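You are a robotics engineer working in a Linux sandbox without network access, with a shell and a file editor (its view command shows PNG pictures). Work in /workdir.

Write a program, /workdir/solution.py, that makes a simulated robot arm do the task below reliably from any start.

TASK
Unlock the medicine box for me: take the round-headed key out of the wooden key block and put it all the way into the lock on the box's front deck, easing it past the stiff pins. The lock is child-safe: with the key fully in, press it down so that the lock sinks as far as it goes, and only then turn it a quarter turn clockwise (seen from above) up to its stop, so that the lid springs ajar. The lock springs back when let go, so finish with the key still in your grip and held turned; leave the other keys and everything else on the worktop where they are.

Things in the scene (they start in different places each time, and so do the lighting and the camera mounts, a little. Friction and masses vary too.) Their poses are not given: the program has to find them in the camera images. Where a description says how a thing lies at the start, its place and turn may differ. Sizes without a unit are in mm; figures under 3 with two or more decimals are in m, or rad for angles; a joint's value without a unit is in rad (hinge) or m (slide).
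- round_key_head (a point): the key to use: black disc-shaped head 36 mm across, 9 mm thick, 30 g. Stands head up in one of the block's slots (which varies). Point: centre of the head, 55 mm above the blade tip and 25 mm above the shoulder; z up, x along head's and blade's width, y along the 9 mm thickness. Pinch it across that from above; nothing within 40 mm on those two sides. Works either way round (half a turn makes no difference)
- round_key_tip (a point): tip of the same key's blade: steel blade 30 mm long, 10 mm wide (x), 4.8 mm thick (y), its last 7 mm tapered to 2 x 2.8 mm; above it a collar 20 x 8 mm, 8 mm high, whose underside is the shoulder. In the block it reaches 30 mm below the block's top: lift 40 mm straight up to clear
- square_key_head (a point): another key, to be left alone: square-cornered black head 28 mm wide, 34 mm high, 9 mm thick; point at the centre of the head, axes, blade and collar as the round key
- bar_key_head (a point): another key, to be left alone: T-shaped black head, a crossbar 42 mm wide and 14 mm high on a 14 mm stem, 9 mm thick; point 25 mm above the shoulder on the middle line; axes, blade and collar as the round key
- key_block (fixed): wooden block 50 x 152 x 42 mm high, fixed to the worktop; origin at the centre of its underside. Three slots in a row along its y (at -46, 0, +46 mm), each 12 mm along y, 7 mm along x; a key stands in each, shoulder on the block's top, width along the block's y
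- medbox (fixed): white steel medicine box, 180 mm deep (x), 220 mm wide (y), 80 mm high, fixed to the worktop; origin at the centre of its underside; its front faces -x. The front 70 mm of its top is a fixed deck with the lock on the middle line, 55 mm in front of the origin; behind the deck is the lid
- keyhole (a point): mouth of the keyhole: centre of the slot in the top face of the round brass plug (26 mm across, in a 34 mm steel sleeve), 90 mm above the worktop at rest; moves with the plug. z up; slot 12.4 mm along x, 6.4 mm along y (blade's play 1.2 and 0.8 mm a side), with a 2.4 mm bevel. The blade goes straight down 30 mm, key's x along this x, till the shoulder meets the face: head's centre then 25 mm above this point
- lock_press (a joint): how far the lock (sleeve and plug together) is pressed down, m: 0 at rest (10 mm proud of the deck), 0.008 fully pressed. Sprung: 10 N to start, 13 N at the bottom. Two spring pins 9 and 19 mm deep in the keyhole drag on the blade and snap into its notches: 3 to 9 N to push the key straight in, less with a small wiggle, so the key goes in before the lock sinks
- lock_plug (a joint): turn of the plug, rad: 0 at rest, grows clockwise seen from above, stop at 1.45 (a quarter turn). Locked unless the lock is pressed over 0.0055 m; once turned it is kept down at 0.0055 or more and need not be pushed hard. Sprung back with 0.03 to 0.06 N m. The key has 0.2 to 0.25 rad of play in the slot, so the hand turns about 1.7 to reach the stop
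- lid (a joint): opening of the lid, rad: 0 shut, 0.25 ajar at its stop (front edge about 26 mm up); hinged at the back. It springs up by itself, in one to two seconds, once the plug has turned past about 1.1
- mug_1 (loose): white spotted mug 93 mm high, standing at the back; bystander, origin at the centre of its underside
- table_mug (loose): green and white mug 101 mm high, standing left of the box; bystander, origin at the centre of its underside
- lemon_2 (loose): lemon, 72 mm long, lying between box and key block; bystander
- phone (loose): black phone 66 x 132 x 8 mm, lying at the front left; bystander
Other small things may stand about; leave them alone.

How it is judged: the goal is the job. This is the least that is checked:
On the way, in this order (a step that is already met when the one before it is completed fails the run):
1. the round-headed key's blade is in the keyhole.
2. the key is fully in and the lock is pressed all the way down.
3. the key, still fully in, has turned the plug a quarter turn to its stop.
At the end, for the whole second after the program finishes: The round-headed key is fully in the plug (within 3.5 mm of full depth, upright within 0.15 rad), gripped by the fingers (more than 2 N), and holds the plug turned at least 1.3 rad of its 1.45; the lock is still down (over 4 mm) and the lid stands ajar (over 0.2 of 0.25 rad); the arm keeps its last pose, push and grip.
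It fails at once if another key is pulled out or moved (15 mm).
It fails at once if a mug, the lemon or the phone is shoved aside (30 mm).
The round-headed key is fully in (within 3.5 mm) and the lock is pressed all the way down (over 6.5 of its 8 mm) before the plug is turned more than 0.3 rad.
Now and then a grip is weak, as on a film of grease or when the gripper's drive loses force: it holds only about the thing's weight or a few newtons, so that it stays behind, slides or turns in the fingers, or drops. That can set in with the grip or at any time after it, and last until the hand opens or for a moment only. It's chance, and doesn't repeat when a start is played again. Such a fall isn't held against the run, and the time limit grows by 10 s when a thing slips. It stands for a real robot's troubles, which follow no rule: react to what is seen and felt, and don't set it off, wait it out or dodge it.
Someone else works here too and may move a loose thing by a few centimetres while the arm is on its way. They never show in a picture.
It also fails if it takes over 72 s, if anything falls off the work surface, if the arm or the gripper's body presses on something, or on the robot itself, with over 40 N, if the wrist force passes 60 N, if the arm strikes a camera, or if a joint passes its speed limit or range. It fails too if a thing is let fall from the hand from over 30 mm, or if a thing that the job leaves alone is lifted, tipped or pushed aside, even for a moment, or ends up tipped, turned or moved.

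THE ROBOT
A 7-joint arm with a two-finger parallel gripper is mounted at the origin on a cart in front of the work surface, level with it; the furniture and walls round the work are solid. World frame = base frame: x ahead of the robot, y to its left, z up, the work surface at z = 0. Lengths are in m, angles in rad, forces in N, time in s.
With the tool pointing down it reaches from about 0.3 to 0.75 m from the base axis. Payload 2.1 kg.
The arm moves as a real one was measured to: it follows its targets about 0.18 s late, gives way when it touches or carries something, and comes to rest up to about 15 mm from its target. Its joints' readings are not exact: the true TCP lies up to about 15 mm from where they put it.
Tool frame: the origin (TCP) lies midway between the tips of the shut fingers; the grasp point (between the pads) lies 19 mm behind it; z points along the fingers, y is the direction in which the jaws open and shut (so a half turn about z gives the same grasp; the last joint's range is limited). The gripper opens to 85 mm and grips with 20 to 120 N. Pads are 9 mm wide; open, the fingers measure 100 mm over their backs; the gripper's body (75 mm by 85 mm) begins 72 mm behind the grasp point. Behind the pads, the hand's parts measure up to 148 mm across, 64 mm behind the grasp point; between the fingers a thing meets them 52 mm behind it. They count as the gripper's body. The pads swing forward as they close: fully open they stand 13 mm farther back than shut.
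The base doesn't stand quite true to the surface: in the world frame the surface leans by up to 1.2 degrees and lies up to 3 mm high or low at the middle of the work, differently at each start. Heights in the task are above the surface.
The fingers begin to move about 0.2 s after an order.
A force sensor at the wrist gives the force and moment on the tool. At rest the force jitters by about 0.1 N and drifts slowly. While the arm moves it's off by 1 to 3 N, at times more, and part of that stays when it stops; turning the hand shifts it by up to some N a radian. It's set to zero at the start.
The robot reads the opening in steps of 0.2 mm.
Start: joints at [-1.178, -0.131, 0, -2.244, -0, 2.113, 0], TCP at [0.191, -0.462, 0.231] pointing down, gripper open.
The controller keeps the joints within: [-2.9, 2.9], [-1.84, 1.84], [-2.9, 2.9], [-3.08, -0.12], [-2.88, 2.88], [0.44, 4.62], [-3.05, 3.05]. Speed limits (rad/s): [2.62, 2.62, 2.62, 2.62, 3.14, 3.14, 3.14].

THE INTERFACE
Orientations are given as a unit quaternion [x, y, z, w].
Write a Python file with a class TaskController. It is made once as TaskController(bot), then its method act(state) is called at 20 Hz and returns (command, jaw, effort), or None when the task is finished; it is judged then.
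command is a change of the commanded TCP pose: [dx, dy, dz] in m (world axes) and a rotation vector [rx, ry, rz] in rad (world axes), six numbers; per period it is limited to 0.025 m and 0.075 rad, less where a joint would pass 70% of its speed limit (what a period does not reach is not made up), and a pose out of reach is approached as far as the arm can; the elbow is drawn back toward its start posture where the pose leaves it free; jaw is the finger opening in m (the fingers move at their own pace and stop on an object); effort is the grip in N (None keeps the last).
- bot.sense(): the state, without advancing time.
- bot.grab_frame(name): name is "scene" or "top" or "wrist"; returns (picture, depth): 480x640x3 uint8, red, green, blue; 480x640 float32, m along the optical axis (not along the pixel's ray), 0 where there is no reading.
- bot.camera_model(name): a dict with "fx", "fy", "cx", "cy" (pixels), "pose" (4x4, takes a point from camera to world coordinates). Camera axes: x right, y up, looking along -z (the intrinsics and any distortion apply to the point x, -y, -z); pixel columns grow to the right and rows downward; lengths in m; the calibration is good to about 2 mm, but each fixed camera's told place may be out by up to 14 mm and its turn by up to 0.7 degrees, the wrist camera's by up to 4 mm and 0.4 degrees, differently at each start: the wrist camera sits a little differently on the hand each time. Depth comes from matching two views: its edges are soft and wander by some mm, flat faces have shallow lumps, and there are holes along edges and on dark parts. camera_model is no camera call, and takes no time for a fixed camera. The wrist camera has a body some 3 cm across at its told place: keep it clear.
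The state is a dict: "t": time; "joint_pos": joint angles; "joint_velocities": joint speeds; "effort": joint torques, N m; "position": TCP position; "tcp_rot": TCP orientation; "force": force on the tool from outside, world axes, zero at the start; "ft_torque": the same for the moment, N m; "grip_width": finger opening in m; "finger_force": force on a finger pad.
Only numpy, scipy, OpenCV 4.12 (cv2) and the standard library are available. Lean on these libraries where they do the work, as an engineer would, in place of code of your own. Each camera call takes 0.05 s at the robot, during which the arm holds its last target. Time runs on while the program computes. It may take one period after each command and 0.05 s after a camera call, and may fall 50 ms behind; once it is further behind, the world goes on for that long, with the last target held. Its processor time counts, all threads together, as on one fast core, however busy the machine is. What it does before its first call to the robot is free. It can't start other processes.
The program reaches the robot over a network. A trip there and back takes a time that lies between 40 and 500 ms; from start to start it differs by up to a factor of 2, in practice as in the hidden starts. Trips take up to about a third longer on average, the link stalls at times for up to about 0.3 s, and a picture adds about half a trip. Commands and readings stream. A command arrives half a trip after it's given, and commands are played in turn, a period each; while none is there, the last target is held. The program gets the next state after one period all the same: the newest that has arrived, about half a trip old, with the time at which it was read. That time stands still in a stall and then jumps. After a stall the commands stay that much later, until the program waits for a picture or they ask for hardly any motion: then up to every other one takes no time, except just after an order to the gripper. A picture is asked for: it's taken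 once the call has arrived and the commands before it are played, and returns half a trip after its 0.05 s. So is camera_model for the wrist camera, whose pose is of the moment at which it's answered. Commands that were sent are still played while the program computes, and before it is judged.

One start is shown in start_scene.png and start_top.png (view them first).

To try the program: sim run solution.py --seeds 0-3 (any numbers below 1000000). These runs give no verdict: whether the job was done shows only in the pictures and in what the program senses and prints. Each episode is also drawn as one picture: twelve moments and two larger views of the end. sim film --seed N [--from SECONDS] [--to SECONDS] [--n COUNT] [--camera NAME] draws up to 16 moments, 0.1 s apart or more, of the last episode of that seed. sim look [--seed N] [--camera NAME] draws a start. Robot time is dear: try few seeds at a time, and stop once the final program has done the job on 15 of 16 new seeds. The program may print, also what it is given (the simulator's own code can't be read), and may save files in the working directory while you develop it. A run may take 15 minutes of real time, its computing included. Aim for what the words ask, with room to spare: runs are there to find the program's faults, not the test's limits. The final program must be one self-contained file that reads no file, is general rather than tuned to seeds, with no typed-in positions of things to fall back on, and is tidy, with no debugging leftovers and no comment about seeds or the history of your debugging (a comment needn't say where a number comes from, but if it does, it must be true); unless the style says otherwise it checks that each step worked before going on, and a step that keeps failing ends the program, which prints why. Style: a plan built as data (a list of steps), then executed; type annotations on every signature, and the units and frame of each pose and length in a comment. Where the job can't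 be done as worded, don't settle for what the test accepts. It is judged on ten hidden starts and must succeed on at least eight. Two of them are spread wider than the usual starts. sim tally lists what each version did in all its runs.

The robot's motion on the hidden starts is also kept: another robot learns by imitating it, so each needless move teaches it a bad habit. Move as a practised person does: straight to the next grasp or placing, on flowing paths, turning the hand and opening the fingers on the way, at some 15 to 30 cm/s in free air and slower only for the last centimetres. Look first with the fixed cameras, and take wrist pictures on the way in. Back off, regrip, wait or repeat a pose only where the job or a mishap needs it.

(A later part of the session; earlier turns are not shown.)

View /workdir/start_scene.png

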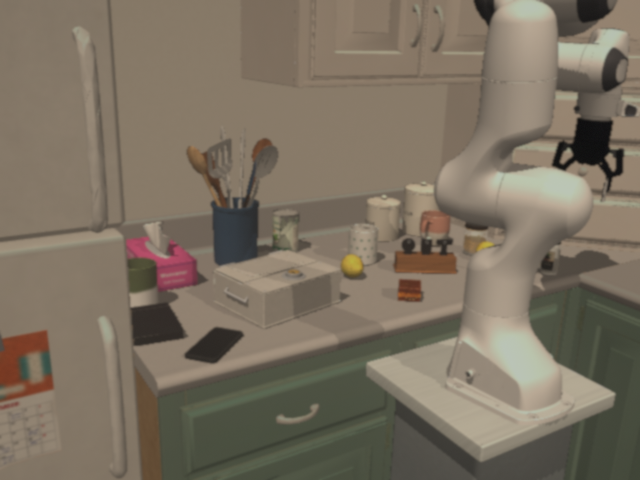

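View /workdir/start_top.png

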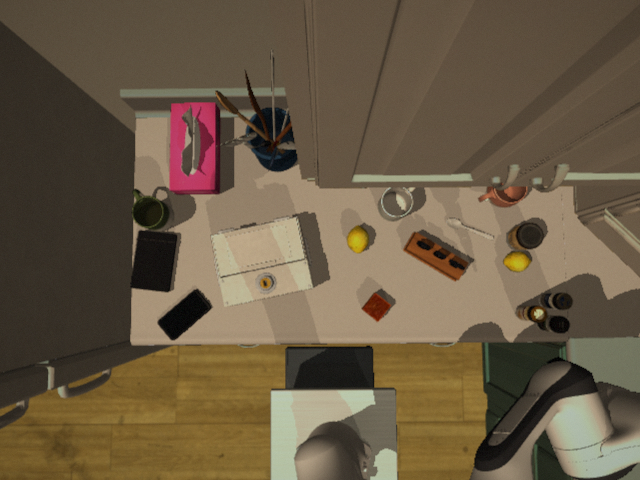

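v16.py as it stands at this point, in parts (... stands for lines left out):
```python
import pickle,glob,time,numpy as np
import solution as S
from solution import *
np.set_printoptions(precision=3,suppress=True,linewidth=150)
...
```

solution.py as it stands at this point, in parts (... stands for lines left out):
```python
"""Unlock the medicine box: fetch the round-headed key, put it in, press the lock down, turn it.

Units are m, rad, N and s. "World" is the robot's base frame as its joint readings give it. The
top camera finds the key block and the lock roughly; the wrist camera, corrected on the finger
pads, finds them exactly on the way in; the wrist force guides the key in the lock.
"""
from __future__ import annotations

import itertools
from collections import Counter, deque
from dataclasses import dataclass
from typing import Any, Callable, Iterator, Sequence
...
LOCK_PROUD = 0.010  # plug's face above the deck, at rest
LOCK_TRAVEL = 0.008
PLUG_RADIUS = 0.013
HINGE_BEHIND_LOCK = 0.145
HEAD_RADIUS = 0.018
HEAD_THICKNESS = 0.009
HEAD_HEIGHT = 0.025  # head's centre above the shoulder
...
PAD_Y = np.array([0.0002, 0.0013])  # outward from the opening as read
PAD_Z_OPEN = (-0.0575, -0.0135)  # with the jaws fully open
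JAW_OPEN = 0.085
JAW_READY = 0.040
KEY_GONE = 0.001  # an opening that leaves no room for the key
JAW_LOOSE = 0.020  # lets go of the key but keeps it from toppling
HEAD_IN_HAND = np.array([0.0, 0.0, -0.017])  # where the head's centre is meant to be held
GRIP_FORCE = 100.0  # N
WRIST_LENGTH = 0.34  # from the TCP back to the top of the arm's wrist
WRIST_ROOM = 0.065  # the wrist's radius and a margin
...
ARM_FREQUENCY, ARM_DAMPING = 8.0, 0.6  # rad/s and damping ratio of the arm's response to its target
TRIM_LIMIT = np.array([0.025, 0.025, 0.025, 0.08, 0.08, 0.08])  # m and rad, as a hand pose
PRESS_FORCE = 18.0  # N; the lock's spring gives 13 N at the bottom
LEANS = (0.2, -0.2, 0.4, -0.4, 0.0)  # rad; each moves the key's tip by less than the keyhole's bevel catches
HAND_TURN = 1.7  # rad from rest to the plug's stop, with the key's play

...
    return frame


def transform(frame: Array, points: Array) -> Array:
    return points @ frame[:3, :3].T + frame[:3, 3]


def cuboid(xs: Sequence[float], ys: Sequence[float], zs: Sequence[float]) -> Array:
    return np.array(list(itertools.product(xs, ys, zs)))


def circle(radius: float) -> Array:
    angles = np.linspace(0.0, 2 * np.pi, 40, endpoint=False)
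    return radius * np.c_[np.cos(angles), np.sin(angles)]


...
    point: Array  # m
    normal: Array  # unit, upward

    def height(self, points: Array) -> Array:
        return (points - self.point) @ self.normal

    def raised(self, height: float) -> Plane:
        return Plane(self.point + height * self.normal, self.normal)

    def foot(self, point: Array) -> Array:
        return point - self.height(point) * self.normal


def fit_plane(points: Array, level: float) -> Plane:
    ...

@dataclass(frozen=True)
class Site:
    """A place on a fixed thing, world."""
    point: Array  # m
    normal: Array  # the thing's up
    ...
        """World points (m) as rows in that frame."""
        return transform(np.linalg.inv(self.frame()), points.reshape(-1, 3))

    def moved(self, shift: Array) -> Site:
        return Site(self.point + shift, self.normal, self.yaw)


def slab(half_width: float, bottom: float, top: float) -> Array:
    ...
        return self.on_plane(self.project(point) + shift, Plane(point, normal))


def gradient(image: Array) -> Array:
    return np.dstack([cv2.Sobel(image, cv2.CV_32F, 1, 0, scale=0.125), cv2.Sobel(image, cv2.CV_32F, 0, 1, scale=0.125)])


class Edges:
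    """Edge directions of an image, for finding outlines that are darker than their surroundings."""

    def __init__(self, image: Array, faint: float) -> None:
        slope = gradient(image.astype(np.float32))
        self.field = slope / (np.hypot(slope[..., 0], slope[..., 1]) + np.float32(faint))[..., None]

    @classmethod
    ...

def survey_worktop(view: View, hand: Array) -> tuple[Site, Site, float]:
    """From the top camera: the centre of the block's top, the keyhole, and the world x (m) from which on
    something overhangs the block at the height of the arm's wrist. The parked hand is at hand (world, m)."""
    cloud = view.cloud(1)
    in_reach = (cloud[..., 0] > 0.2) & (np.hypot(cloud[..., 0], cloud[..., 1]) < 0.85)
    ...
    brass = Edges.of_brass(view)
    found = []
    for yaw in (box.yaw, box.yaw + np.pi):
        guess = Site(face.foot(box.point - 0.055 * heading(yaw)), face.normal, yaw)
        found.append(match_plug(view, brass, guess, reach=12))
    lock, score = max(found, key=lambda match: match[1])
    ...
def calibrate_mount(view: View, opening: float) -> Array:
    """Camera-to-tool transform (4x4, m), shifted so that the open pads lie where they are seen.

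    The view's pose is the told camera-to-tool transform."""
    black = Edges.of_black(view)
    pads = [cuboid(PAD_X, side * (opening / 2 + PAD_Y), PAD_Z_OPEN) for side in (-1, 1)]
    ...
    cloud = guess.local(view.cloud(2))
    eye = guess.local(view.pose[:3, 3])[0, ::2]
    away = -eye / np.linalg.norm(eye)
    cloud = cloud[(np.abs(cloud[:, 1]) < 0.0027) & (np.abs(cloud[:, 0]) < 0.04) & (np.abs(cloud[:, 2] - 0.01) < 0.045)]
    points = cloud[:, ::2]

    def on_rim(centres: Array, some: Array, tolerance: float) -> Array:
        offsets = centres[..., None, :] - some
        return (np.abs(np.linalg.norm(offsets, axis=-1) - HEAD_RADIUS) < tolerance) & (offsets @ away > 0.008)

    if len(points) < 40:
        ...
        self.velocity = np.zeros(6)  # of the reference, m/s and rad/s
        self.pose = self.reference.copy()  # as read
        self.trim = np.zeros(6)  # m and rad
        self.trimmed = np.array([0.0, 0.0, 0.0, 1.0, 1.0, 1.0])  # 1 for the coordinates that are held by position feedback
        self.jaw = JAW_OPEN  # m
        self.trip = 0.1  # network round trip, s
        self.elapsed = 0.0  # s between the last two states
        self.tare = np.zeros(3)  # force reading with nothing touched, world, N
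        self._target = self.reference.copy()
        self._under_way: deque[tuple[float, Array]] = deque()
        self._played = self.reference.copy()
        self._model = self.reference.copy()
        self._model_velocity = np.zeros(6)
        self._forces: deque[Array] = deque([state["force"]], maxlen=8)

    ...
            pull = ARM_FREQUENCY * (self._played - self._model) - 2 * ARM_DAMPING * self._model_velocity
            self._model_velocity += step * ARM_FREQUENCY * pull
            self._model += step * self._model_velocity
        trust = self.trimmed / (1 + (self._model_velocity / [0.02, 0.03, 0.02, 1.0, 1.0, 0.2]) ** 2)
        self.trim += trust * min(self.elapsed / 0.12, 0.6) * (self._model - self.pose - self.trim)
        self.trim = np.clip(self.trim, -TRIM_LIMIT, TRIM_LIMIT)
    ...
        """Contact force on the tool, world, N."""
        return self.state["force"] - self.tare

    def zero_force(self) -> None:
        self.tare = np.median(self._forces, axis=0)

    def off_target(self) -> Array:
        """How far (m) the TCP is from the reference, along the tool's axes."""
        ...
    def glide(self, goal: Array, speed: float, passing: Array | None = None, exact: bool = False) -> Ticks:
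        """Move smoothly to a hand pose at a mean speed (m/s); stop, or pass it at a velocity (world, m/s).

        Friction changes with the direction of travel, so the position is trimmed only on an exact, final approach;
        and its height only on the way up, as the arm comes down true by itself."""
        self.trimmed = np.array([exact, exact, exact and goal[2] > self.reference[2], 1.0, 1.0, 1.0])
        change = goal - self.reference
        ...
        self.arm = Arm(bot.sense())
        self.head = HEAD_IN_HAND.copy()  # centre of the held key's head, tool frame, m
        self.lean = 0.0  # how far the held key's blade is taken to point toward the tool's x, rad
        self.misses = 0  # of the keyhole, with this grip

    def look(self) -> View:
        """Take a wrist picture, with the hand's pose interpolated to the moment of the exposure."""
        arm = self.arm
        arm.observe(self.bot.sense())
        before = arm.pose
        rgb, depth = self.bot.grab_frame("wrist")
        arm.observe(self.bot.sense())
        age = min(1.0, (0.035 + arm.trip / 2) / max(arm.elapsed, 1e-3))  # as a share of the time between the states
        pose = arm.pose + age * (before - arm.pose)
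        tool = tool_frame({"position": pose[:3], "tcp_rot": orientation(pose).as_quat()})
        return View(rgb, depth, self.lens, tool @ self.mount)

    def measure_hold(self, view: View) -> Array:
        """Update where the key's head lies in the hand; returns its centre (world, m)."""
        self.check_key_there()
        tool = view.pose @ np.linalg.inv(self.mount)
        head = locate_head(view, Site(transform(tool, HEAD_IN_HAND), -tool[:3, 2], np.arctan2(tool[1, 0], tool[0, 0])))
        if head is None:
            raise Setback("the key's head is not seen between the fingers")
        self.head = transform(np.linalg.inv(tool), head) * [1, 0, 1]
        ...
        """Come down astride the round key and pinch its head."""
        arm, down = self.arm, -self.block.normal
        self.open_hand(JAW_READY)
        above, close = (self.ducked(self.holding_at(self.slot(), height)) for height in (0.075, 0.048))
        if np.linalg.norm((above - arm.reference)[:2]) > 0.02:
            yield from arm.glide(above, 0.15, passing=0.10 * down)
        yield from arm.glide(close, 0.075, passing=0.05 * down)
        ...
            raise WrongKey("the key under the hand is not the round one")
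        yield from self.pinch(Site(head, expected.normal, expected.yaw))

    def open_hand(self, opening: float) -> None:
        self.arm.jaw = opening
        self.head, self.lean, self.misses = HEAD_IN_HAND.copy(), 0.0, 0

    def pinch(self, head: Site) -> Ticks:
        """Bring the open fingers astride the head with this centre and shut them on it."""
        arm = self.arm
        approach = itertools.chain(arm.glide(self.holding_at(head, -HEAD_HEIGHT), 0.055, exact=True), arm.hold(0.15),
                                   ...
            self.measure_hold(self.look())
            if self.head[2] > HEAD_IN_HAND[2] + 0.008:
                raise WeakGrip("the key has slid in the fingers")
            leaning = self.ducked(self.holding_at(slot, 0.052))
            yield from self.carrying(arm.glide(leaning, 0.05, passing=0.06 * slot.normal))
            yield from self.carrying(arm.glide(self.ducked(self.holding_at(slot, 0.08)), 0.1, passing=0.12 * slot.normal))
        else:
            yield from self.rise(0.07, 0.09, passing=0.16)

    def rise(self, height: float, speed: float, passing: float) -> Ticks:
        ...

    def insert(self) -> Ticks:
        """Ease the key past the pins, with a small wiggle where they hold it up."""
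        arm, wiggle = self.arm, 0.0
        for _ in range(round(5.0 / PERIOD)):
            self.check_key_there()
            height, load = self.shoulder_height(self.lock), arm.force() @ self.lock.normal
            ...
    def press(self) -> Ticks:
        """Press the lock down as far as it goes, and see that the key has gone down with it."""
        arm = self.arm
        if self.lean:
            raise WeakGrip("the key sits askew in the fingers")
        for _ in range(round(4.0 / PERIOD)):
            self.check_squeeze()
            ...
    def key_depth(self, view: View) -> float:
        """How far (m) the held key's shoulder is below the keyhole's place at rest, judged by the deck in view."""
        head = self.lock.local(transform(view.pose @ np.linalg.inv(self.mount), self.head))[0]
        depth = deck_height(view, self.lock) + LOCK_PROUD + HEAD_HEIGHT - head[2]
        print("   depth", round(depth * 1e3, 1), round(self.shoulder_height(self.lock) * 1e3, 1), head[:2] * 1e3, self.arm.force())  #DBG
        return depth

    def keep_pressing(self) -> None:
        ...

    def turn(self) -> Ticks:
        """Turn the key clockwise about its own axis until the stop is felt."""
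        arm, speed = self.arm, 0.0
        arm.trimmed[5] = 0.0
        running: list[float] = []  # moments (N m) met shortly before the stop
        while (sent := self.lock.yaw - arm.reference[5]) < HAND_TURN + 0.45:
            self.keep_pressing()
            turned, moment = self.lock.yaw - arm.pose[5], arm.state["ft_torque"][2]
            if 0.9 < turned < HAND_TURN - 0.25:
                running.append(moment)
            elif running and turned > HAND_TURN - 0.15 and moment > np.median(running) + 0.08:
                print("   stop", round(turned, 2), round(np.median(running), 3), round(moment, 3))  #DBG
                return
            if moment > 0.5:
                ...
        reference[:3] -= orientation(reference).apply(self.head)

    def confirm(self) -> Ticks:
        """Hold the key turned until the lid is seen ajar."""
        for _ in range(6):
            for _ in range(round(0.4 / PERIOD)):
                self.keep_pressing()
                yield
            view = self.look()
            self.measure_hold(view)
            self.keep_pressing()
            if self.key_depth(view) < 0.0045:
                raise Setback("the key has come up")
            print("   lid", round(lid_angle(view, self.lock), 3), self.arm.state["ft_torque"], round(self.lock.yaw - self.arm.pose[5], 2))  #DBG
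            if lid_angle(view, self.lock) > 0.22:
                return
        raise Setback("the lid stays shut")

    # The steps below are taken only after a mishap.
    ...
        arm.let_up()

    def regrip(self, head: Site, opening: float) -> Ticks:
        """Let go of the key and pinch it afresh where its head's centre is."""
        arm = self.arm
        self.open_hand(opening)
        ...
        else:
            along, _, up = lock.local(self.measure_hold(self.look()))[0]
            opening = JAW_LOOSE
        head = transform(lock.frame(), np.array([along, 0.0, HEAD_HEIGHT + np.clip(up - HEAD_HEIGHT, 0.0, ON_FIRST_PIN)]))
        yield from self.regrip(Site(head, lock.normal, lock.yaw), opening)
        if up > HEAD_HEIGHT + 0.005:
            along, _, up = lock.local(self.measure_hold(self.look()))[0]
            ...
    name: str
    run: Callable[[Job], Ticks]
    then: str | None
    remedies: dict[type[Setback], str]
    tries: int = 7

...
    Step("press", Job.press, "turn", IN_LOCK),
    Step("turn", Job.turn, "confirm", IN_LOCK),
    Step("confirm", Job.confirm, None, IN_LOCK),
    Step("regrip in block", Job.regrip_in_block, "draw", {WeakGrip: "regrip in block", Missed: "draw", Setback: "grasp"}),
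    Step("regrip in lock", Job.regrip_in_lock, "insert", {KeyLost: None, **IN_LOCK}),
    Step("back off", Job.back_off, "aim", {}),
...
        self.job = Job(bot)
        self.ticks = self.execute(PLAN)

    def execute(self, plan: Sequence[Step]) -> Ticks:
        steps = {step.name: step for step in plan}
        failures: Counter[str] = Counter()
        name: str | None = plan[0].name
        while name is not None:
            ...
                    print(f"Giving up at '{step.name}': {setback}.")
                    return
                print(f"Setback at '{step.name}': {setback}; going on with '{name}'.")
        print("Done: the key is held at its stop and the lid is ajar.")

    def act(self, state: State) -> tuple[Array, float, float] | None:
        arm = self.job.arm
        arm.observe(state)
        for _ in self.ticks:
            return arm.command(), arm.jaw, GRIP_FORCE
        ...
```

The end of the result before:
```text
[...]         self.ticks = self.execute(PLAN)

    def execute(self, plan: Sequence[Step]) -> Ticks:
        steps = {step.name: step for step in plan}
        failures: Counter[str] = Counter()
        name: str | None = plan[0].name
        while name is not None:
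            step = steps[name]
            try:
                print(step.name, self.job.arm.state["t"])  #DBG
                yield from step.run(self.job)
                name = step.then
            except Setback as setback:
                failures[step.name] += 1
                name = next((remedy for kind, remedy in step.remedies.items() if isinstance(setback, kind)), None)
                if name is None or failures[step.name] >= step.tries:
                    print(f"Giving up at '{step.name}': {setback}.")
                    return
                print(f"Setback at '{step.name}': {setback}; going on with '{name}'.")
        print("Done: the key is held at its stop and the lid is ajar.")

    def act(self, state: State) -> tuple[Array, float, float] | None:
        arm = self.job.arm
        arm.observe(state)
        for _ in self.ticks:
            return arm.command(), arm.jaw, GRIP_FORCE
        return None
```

```bash
cd /workdir; cp solution.py solution_dbg.py; python3 - <<'E'
exec(open('ed.py').read())
s=''.join(l for l in s.splitlines(True) if '#DBG' not in l)
rep('''Units are m, rad, N and s. "World" is the robot's base frame as its joint readings give it. The
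top camera finds the key block and the lock roughly; the wrist camera, corrected on the finger
pads, finds them exactly on the way in; the wrist force guides the key in the lock.''',
'''The top camera finds the key block and the lock roughly; the wrist camera, corrected on the finger
pads, finds them exactly on the way in; the wrist force guides the key in the lock. The steps, and
what follows when one of them fails, are listed in PLAN.

Numbers are in m, rad, N and s unless a comment says otherwise. Frames:
  world  the robot's base frame, as its joint readings give it;
  tool   origin at the TCP, z along the fingers, y along the jaws' travel;
  key    origin at the shoulder, z up, x along the head's width.''')
rep("HINGE_BEHIND_LOCK = 0.145\n","LOCK_FORWARD = 0.055  # from the box's centre to the lock\nHINGE_BEHIND_LOCK = 0.145\n")
rep("box.point - 0.055 * heading","box.point - LOCK_FORWARD * heading")
rep("KEY_GONE = 0.001  # an opening that leaves no room for the key\nJAW_LOOSE = 0.020  # lets go of the key but keeps it from toppling\n","JAW_LOOSE = 0.020  # lets go of the key but keeps it from toppling\nJAW_EMPTY = 0.001  # leaves no room for the key\n")
rep("KEY_GONE","JAW_EMPTY")
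rep("JAW_READY = 0.040\n","JAW_READY = 0.040  # for coming down astride the key\n")
rep("LEANS = (0.2, -0.2, 0.4, -0.4, 0.0)  # rad; each moves the key's tip by less than the keyhole's bevel catches","LEANS = (0.2, -0.2, 0.4, -0.4, 0.0)  # rad; swings of the key in the fingers, to try after a miss")
rep("points: Array) -> Array:\n    return points @",'points: Array) -> Array:\n    """Points (m) carried through a 4x4 transform."""\n    return points @')
rep("zs: Sequence[float]) -> Array:\n",'zs: Sequence[float]) -> Array:\n    """Corners (m) of the box with these bounds."""\n')
rep("def circle(radius: float) -> Array:\n",'def circle(radius: float) -> Array:\n    """Points (m, two coordinates each) on a circle about the origin."""\n')
rep("    def height(self, points: Array) -> Array:\n",'    def height(self, points: Array) -> Array:\n        """Heights (m) of world points above the plane."""\n')
rep("    def raised(self, height: float) -> Plane:\n",'    def raised(self, height: float) -> Plane:\n        """The parallel plane height (m) above this one."""\n')
rep("    def foot(self, point: Array) -> Array:\n",'    def foot(self, point: Array) -> Array:\n        """The plane\'s point (world, m) nearest to this one."""\n')
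rep("    def moved(self, shift: Array) -> Site:\n",'    def moved(self, shift: Array) -> Site:\n        """The site, shifted (world, m)."""\n')
rep('"""A place on a fixed thing, world."""','"""An upright place with a direction, world."""')
between("def gradient(","\n\nclass Edges",'''def gradient(image: Array) -> Array:
    """Change per pixel along the columns and the rows."""
    return np.dstack([cv2.Sobel(image, cv2.CV_32F, *axis, scale=0.125) for axis in ((1, 0), (0, 1))])
''')
rep("faint: float) -> None:\n",'faint: float) -> None:\n        """An edge that changes by faint per pixel counts half."""\n')
rep("The view's pose is the told camera-to-tool transform.","The view's pose is the told camera-to-tool transform; opening is the jaws' (m).")
rep('''The parked hand is at hand (world, m)."""''','''hand is the parked TCP (world, m)."""''')
rep("        self.trimmed = np.array([0.0, 0.0, 0.0, 1.0, 1.0, 1.0])  # 1 for the coordinates that are held by position feedback","        self.trimmed = np.array([0.0, 0.0, 0.0, 1.0, 1.0, 1.0])  # 1 for the coordinates whose trim is updated")
rep('''        self._target = self.reference.copy()
        self._under_way: deque[tuple[float, Array]] = deque()
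        self._played = self.reference.copy()
        self._model = self.reference.copy()
''','''        self._target = self.reference.copy()  # hand pose last sent
        self._under_way: deque[tuple[float, Array]] = deque()  # (time at which it takes effect, target)
        self._played = self.reference.copy()  # target in effect
        self._model = self.reference.copy()  # hand pose of an arm without friction
''')
rep("        trust = self.trimmed /","        # The model is believed only below these speeds (m/s, rad/s).\n        trust = self.trimmed /")
rep("    def zero_force(self) -> None:\n",'    def zero_force(self) -> None:\n        """Take the last few readings as those of touching nothing."""\n')
rep('''        Friction changes with the direction of travel, so the position is trimmed only on an exact, final approach;
        and its height only on the way up, as the arm comes down true by itself."""''','''        Friction changes with the direction of travel, so the position is trimmed only on an exact, final
        approach, and the height only on the way up: the arm comes down true by itself."""''')
between("    def look(self)","    def measure_hold",'''    def look(self) -> View:
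        """Take a wrist picture, with the hand's pose interpolated to the moment of the exposure.

        If the link stalls that moment is unknown, and the picture is taken once more."""
        arm = self.arm
        for _ in range(2):
            arm.observe(self.bot.sense())
            before = arm.pose
            rgb, depth = self.bot.grab_frame("wrist")
            arm.observe(self.bot.sense())
            if 0.05 < arm.elapsed < 2.0 * arm.trip + 0.2 or np.linalg.norm(arm.state["joint_velocities"]) < 0.01:
                break
        age = min(1.0, (0.035 + arm.trip / 2) / max(arm.elapsed, 1e-3))  # as a share of the time between the states
        pose = arm.pose + age * (before - arm.pose)
        tool = tool_frame({"position": pose[:3], "tcp_rot": orientation(pose).as_quat()})
        return View(rgb, depth, self.lens, tool @ self.mount)

''')
rep(" or np.linalg.norm(arm.state[\"joint_velocities\"]) < 0.01:",":")
rep("    def open_hand(self, opening: float) -> None:\n",'    def open_hand(self, opening: float) -> None:\n        """Order an opening (m) and forget the last grip."""\n')
rep('"""Bring the open fingers astride the head with this centre and shut them on it."""','"""Bring the open fingers astride the head whose centre is at this site, and shut them on it."""')
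rep('''            leaning = self.ducked(self.holding_at(slot, 0.052))
            yield from self.carrying(arm.glide(leaning, 0.05, passing=0.06 * slot.normal))
            yield from self.carrying(arm.glide(self.ducked(self.holding_at(slot, 0.08)), 0.1, passing=0.12 * slot.normal))
''','''            low, high = (self.ducked(self.holding_at(slot, height)) for height in (0.052, 0.085))  # m above the slot
            yield from self.carrying(arm.glide(low, 0.05, passing=0.06 * slot.normal))
            yield from self.carrying(arm.glide(high, 0.1, passing=0.12 * slot.normal))
''')
rep("self.rise(0.07, 0.09, passing=0.16)","self.rise(0.085, 0.10, passing=0.15)")
rep("for height in (0.075, 0.048))\n","for height in (0.075, 0.048))  # m up\n")
rep('''        if self.lean:
            raise WeakGrip("the key sits askew in the fingers")''','''        if self.lean or self.head[2] > 0.0:
            raise WeakGrip("the key sits badly in the fingers")''')
rep('''            if lid_angle(view, self.lock) > 0.22:
                return
''','''            if arm.state["ft_torque"][2] < self.running_moment + 0.03:
                raise Setback("the plug has left its stop")
            if (lid := lid_angle(view, self.lock)) > 0.22:
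                print(f"Key and lock are {depth * 1000:.1f} mm down, the hand has turned "
                      f"{self.lock.yaw - arm.pose[5]:.2f} rad to the stop, and the lid stands at {lid:.2f} rad.")
                return
''')
rep("            if self.key_depth(view) < 0.0045:","            if (depth := self.key_depth(view)) < 0.0045:")
rep('''is seen ajar."""
''','''is seen ajar."""
        arm = self.arm
''')
rep('''                running.append(moment)
            elif running and turned > HAND_TURN - 0.15 and moment > np.median(running) + 0.08:''','''                running.append(moment)
                self.running_moment = float(np.median(running))
            elif running and turned > HAND_TURN - 0.15 and moment > self.running_moment + 0.08:''')
rep("        self.misses = 0  # of the keyhole, with this grip\n","        self.misses = 0  # of the keyhole, with this grip\n        self.running_moment = 0.0  # about the world's z while the plug turns freely, N m\n")
rep('''        depth = deck_height(view, self.lock) + LOCK_PROUD + HEAD_HEIGHT - head[2]
        return depth
''','''        return deck_height(view, self.lock) + LOCK_PROUD + HEAD_HEIGHT - head[2]
''')
rep('''        head = transform(lock.frame(), np.array([along, 0.0, HEAD_HEIGHT + np.clip(up - HEAD_HEIGHT, 0.0, ON_FIRST_PIN)]))
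''','''        up = np.clip(up, HEAD_HEIGHT, HEAD_HEIGHT + ON_FIRST_PIN)
        head = transform(lock.frame(), np.array([along, 0.0, up]))
''')
rep("        if arm.state[\"grip_width\"] < JAW_EMPTY or","        # along, up: the head's centre from the keyhole (m). A key that fell from the fingers rests on the first pin.\n        if arm.state[\"grip_width\"] < JAW_EMPTY or")
rep('"""Let go of the key and pinch it afresh where its head\'s centre is."""','"""Let go of the key by opening this far (m), and pinch it afresh with its head\'s centre at the site."""')
rep('''    Step("regrip in block", Job.regrip_in_block, "draw", {WeakGrip: "regrip in block", Missed: "draw", Setback: "grasp"}),''','''    # Only after a mishap:
    Step("regrip in block", Job.regrip_in_block, "draw",
         {WeakGrip: "regrip in block", Missed: "draw", Setback: "grasp"}),''')
rep("remedies: dict[type[Setback], str]","remedies: dict[type[Setback], str | None]  # the first that fits applies; None ends the program")
rep("    def execute(self, plan: Sequence[Step]) -> Ticks:\n",'    def execute(self, plan: Sequence[Step]) -> Ticks:\n        """Run the steps from the first on, until the last has worked or one keeps failing."""\n')
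rep('print("Done: the key is held at its stop and the lid is ajar.")','print("Done.")')
rep("float, float] | None:\n",'float, float] | None:\n        """Change of the commanded pose (world; m, rad), opening (m) and grip (N); None at the end."""\n')
rep("        arm, wiggle = self.arm, 0.0\n","        arm, wiggle = self.arm, 0.0  # the wiggle's phase, rad\n")
rep("        arm, speed = self.arm, 0.0\n","        arm, speed = self.arm, 0.0  # rad/s\n")
rep('''    cloud = cloud[(np.abs(cloud[:, 1]) < 0.0027) & (np.abs(cloud[:, 0]) < 0.04) & (np.abs(cloud[:, 2] - 0.01) < 0.045)]
    points = cloud[:, ::2]
''','''    x, y, z = cloud.T
    points = cloud[(np.abs(y) < 0.0027) & (np.abs(x) < 0.04) & (np.abs(z - 0.01) < 0.045), ::2]  # x, z from the guess
''')
rep("tolerance: float) -> Array:\n",'tolerance: float) -> Array:\n        """Which points lie on the camera\'s side of the rim about each centre, within a tolerance (m)."""\n')
save()
E
awk 'length>120{print FILENAME": "FNR": "length}' solution.py; grep -n "print(" solution.py; sed -n '/^class Job/,/def grasp/p' solution.py; python3 -c "import solution"
cat > v17.py <<'E'
import pickle,sys,glob,numpy as np
from scipy.spatial.transform import Rotation as R
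for f in sys.argv[1:]:
    L=pickle.load(open(f,'rb')); G=lambda k:np.array([l[k] for l in L['log']])
    top=G('position')-R.from_quat(G('tcp_rot')).apply([0,0,.343]); zc=L['block']['point'][2]+.067+.343
    dx=np.maximum(.583-top[:,0],0); dy=np.maximum(top[:,1]-.06,0); d=np.maximum(np.hypot(dx,dy)-.044,zc-top[:,2])
    i=d.argmin(); print(f,'least wrist clearance %.0f mm at t=%.1f'%(d[i]*1e3,G('t')[i]),'max |tau1| %.1f'%abs(G('effort')[:,0]).max(),'q7 max %.2f'%G('joint_pos')[:,6].max())
E
python3 v17.py data/run_215028020671.pkl data/run_215343837214.pkl $(grep -o 'data/run[^ ]*' o.txt)
```

```text
910:                print(f"Key and lock are {depth * 1000:.1f} mm down, the hand has turned "
1034:                    print(f"Giving up at '{step.name}': {setback}.")
1036:                print(f"Setback at '{step.name}': {setback}; going on with '{name}'.")
1037:        print("Done.")
class Job:
    """What is known about the scene, and the steps of the task."""

    block: Site  # centre of the block's top
    lock: Site  # keyhole at rest
    overhang: float  # world x (m) of the front of the wall cupboard
    order: tuple[str, ...]  # shape of the key in each slot
    lens: dict[str, Any]  # of the wrist camera
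    mount: Array  # wrist camera to tool, 4x4, m

    def __init__(self, bot: Any) -> None:
        self.bot = bot
        self.arm = Arm(bot.sense())
        self.head = HEAD_IN_HAND.copy()  # centre of the held key's head, tool frame, m
        self.lean = 0.0  # how far the held key's blade is taken to point toward the tool's x, rad
        self.misses = 0  # of the keyhole, with this grip
        self.running_moment = 0.0  # about the world's z while the plug turns freely, N m

    def look(self) -> View:
        """Take a wrist picture, with the hand's pose interpolated to the moment of the exposure.

        If the link stalls that moment is unknown, and the picture is taken once more."""
        arm = self.arm
        for _ in range(2):
            arm.observe(self.bot.sense())
            before = arm.pose
            rgb, depth = self.bot.grab_frame("wrist")
            arm.observe(self.bot.sense())
            if 0.05 < arm.elapsed < 2.0 * arm.trip + 0.2:
                break
        age = min(1.0, (0.035 + arm.trip / 2) / max(arm.elapsed, 1e-3))  # as a share of the time between the states
        pose = arm.pose + age * (before - arm.pose)
        tool = tool_frame({"position": pose[:3], "tcp_rot": orientation(pose).as_quat()})
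        return View(rgb, depth, self.lens, tool @ self.mount)

    def measure_hold(self, view: View) -> Array:
        """Update where the key's head lies in the hand; returns its centre (world, m)."""
        self.check_key_there()
        tool = view.pose @ np.linalg.inv(self.mount)
        head = locate_head(view, Site(transform(tool, HEAD_IN_HAND), -tool[:3, 2], np.arctan2(tool[1, 0], tool[0, 0])))
        if head is None:
            raise Setback("the key's head is not seen between the fingers")
        self.head = transform(np.linalg.inv(tool), head) * [1, 0, 1]
        return head

    def holding_at(self, site: Site, height: float) -> Array:
        """Hand pose that holds the key upright with its shoulder height (m) above the site."""
        back = np.cos(self.lean) * site.normal + np.sin(self.lean) * heading(site.yaw)
        pose = hand_pose(site.point + (height + HEAD_HEIGHT) * site.normal, back, site.yaw)
        pose[:3] -= orientation(pose).apply(self.head)
        return pose

    def tip_at(self, height: float) -> Array:
        """Hand pose that holds the key's tip height (m) above the keyhole."""
        return self.holding_at(self.lock, BLADE_LENGTH + height)

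    def too_far_in(self, pose: Array) -> float:
        """By how much (m) the wrist of an upright hand at this pose would come too near the cupboard's front."""
        return max(pose[0] + WRIST_ROOM - self.overhang, 0.0)

    def ducked(self, pose: Array) -> Array:
        """The hand pose, leaned back toward the base if that is needed to keep the wrist off the cupboard."""
        return pose - [0.0, 0.0, 0.0, 0.0, self.too_far_in(pose) / WRIST_LENGTH, 0.0]

    def shoulder_height(self, site: Site) -> float:
        """Height (m) of the held key's shoulder above the site."""
        return float((self.arm.pose - self.holding_at(site, 0.0))[:3] @ site.normal)

    def slot(self) -> Site:
        """Mouth of the round key's slot."""
        return self.block.moved(SLOT_OFFSETS[self.order.index("round")] * self.block.frame()[:3, 0])

    def check_key_there(self) -> None:
        if self.arm.state["grip_width"] < JAW_EMPTY:
            raise KeyLost("the fingers have shut on nothing")

    def check_squeeze(self) -> None:
        self.check_key_there()
        if self.arm.state["finger_force"] < 0.5 * GRIP_FORCE:
            raise WeakGrip("the fingers have lost their force")

    def carrying(self, motion: Ticks) -> Ticks:
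        """The motion, broken off if the key is lost."""
        for _ in motion:
            self.check_key_there()
            yield

    def survey(self) -> Ticks:
        """Find block and lock with the top camera and correct the wrist camera's mount."""
        top = self.bot.camera_model("top")
        overhead = View(*self.bot.grab_frame("top"), top, top["pose"])
        first = self.bot.sense()["t"]
        rgb, depth = self.bot.grab_frame("wrist")
        second = self.bot.sense()["t"]
        self.lens = self.bot.camera_model("wrist")
        state = self.bot.sense()
        self.arm.trip = float(np.clip(min((second - first - 0.05) / 1.5, state["t"] - second), 0.04, 0.5))
        told_mount = np.linalg.inv(tool_frame(state)) @ self.lens["pose"]
        self.mount = calibrate_mount(View(rgb, depth, self.lens, told_mount), state["grip_width"])
        block, self.lock, self.overhang = survey_worktop(overhead, state["position"])
        self.block = Site(block.point, block.normal, nearest_half_turn(block.yaw, self.arm.pose[5]))
        yield

    def find_key(self) -> Ticks:
        """Come in from the side of the row of keys, where their shapes show, and pick out the round one."""
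        along, across, normal = self.block.frame()[:3, :3].T
        inward = across * np.sign(across @ (self.block.point - self.arm.reference[:3]))
        viewpoint = self.holding_at(self.block.moved(0.03 * along - 0.09 * inward), 0.12)
        yield from self.arm.glide(self.ducked(viewpoint), TRAVEL_SPEED, passing=0.13 * inward - 0.04 * normal)
        block, self.order = identify_keys(self.look(), self.block)
        self.lock = self.lock.moved(block.point - self.block.point)
        self.overhang += block.point[0] - self.block.point[0]
        self.block = block

    def grasp(self) -> Ticks:
data/run_215028020671.pkl least wrist clearance -6 mm at t=10.7 max |tau1| 7.4 q7 max 2.01
data/run_215343837214.pkl least wrist clearance 12 mm at t=13.8 max |tau1| 2.1 q7 max 1.99
data/run_216180322890.pkl least wrist clearance 85 mm at t=8.4 max |tau1| 2.8 q7 max 1.99
data/run_216181869261.pkl least wrist clearance 147 mm at t=7.3 max |tau1| 2.5 q7 max 2.19
data/run_216183507039.pkl least wrist clearance 128 mm at t=8.0 max |tau1| 1.9 q7 max 2.21
data/run_216186943783.pkl least wrist clearance 32 mm at t=10.2 max |tau1| 2.2 q7 max 1.80
data/run_216223442006.pkl least wrist clearance 43 mm at t=10.1 max |tau1| 1.6 q7 max 1.82
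data/run_216230188142.pkl least wrist clearance 17 mm at t=6.7 max |tau1| 1.9 q7 max 2.14
data/run_216228316882.pkl least wrist clearance 89 mm at t=7.6 max |tau1| 1.8 q7 max 1.99
data/run_216226105961.pkl least wrist clearance 53 mm at t=6.7 max |tau1| 1.8 q7 max 2.24
```

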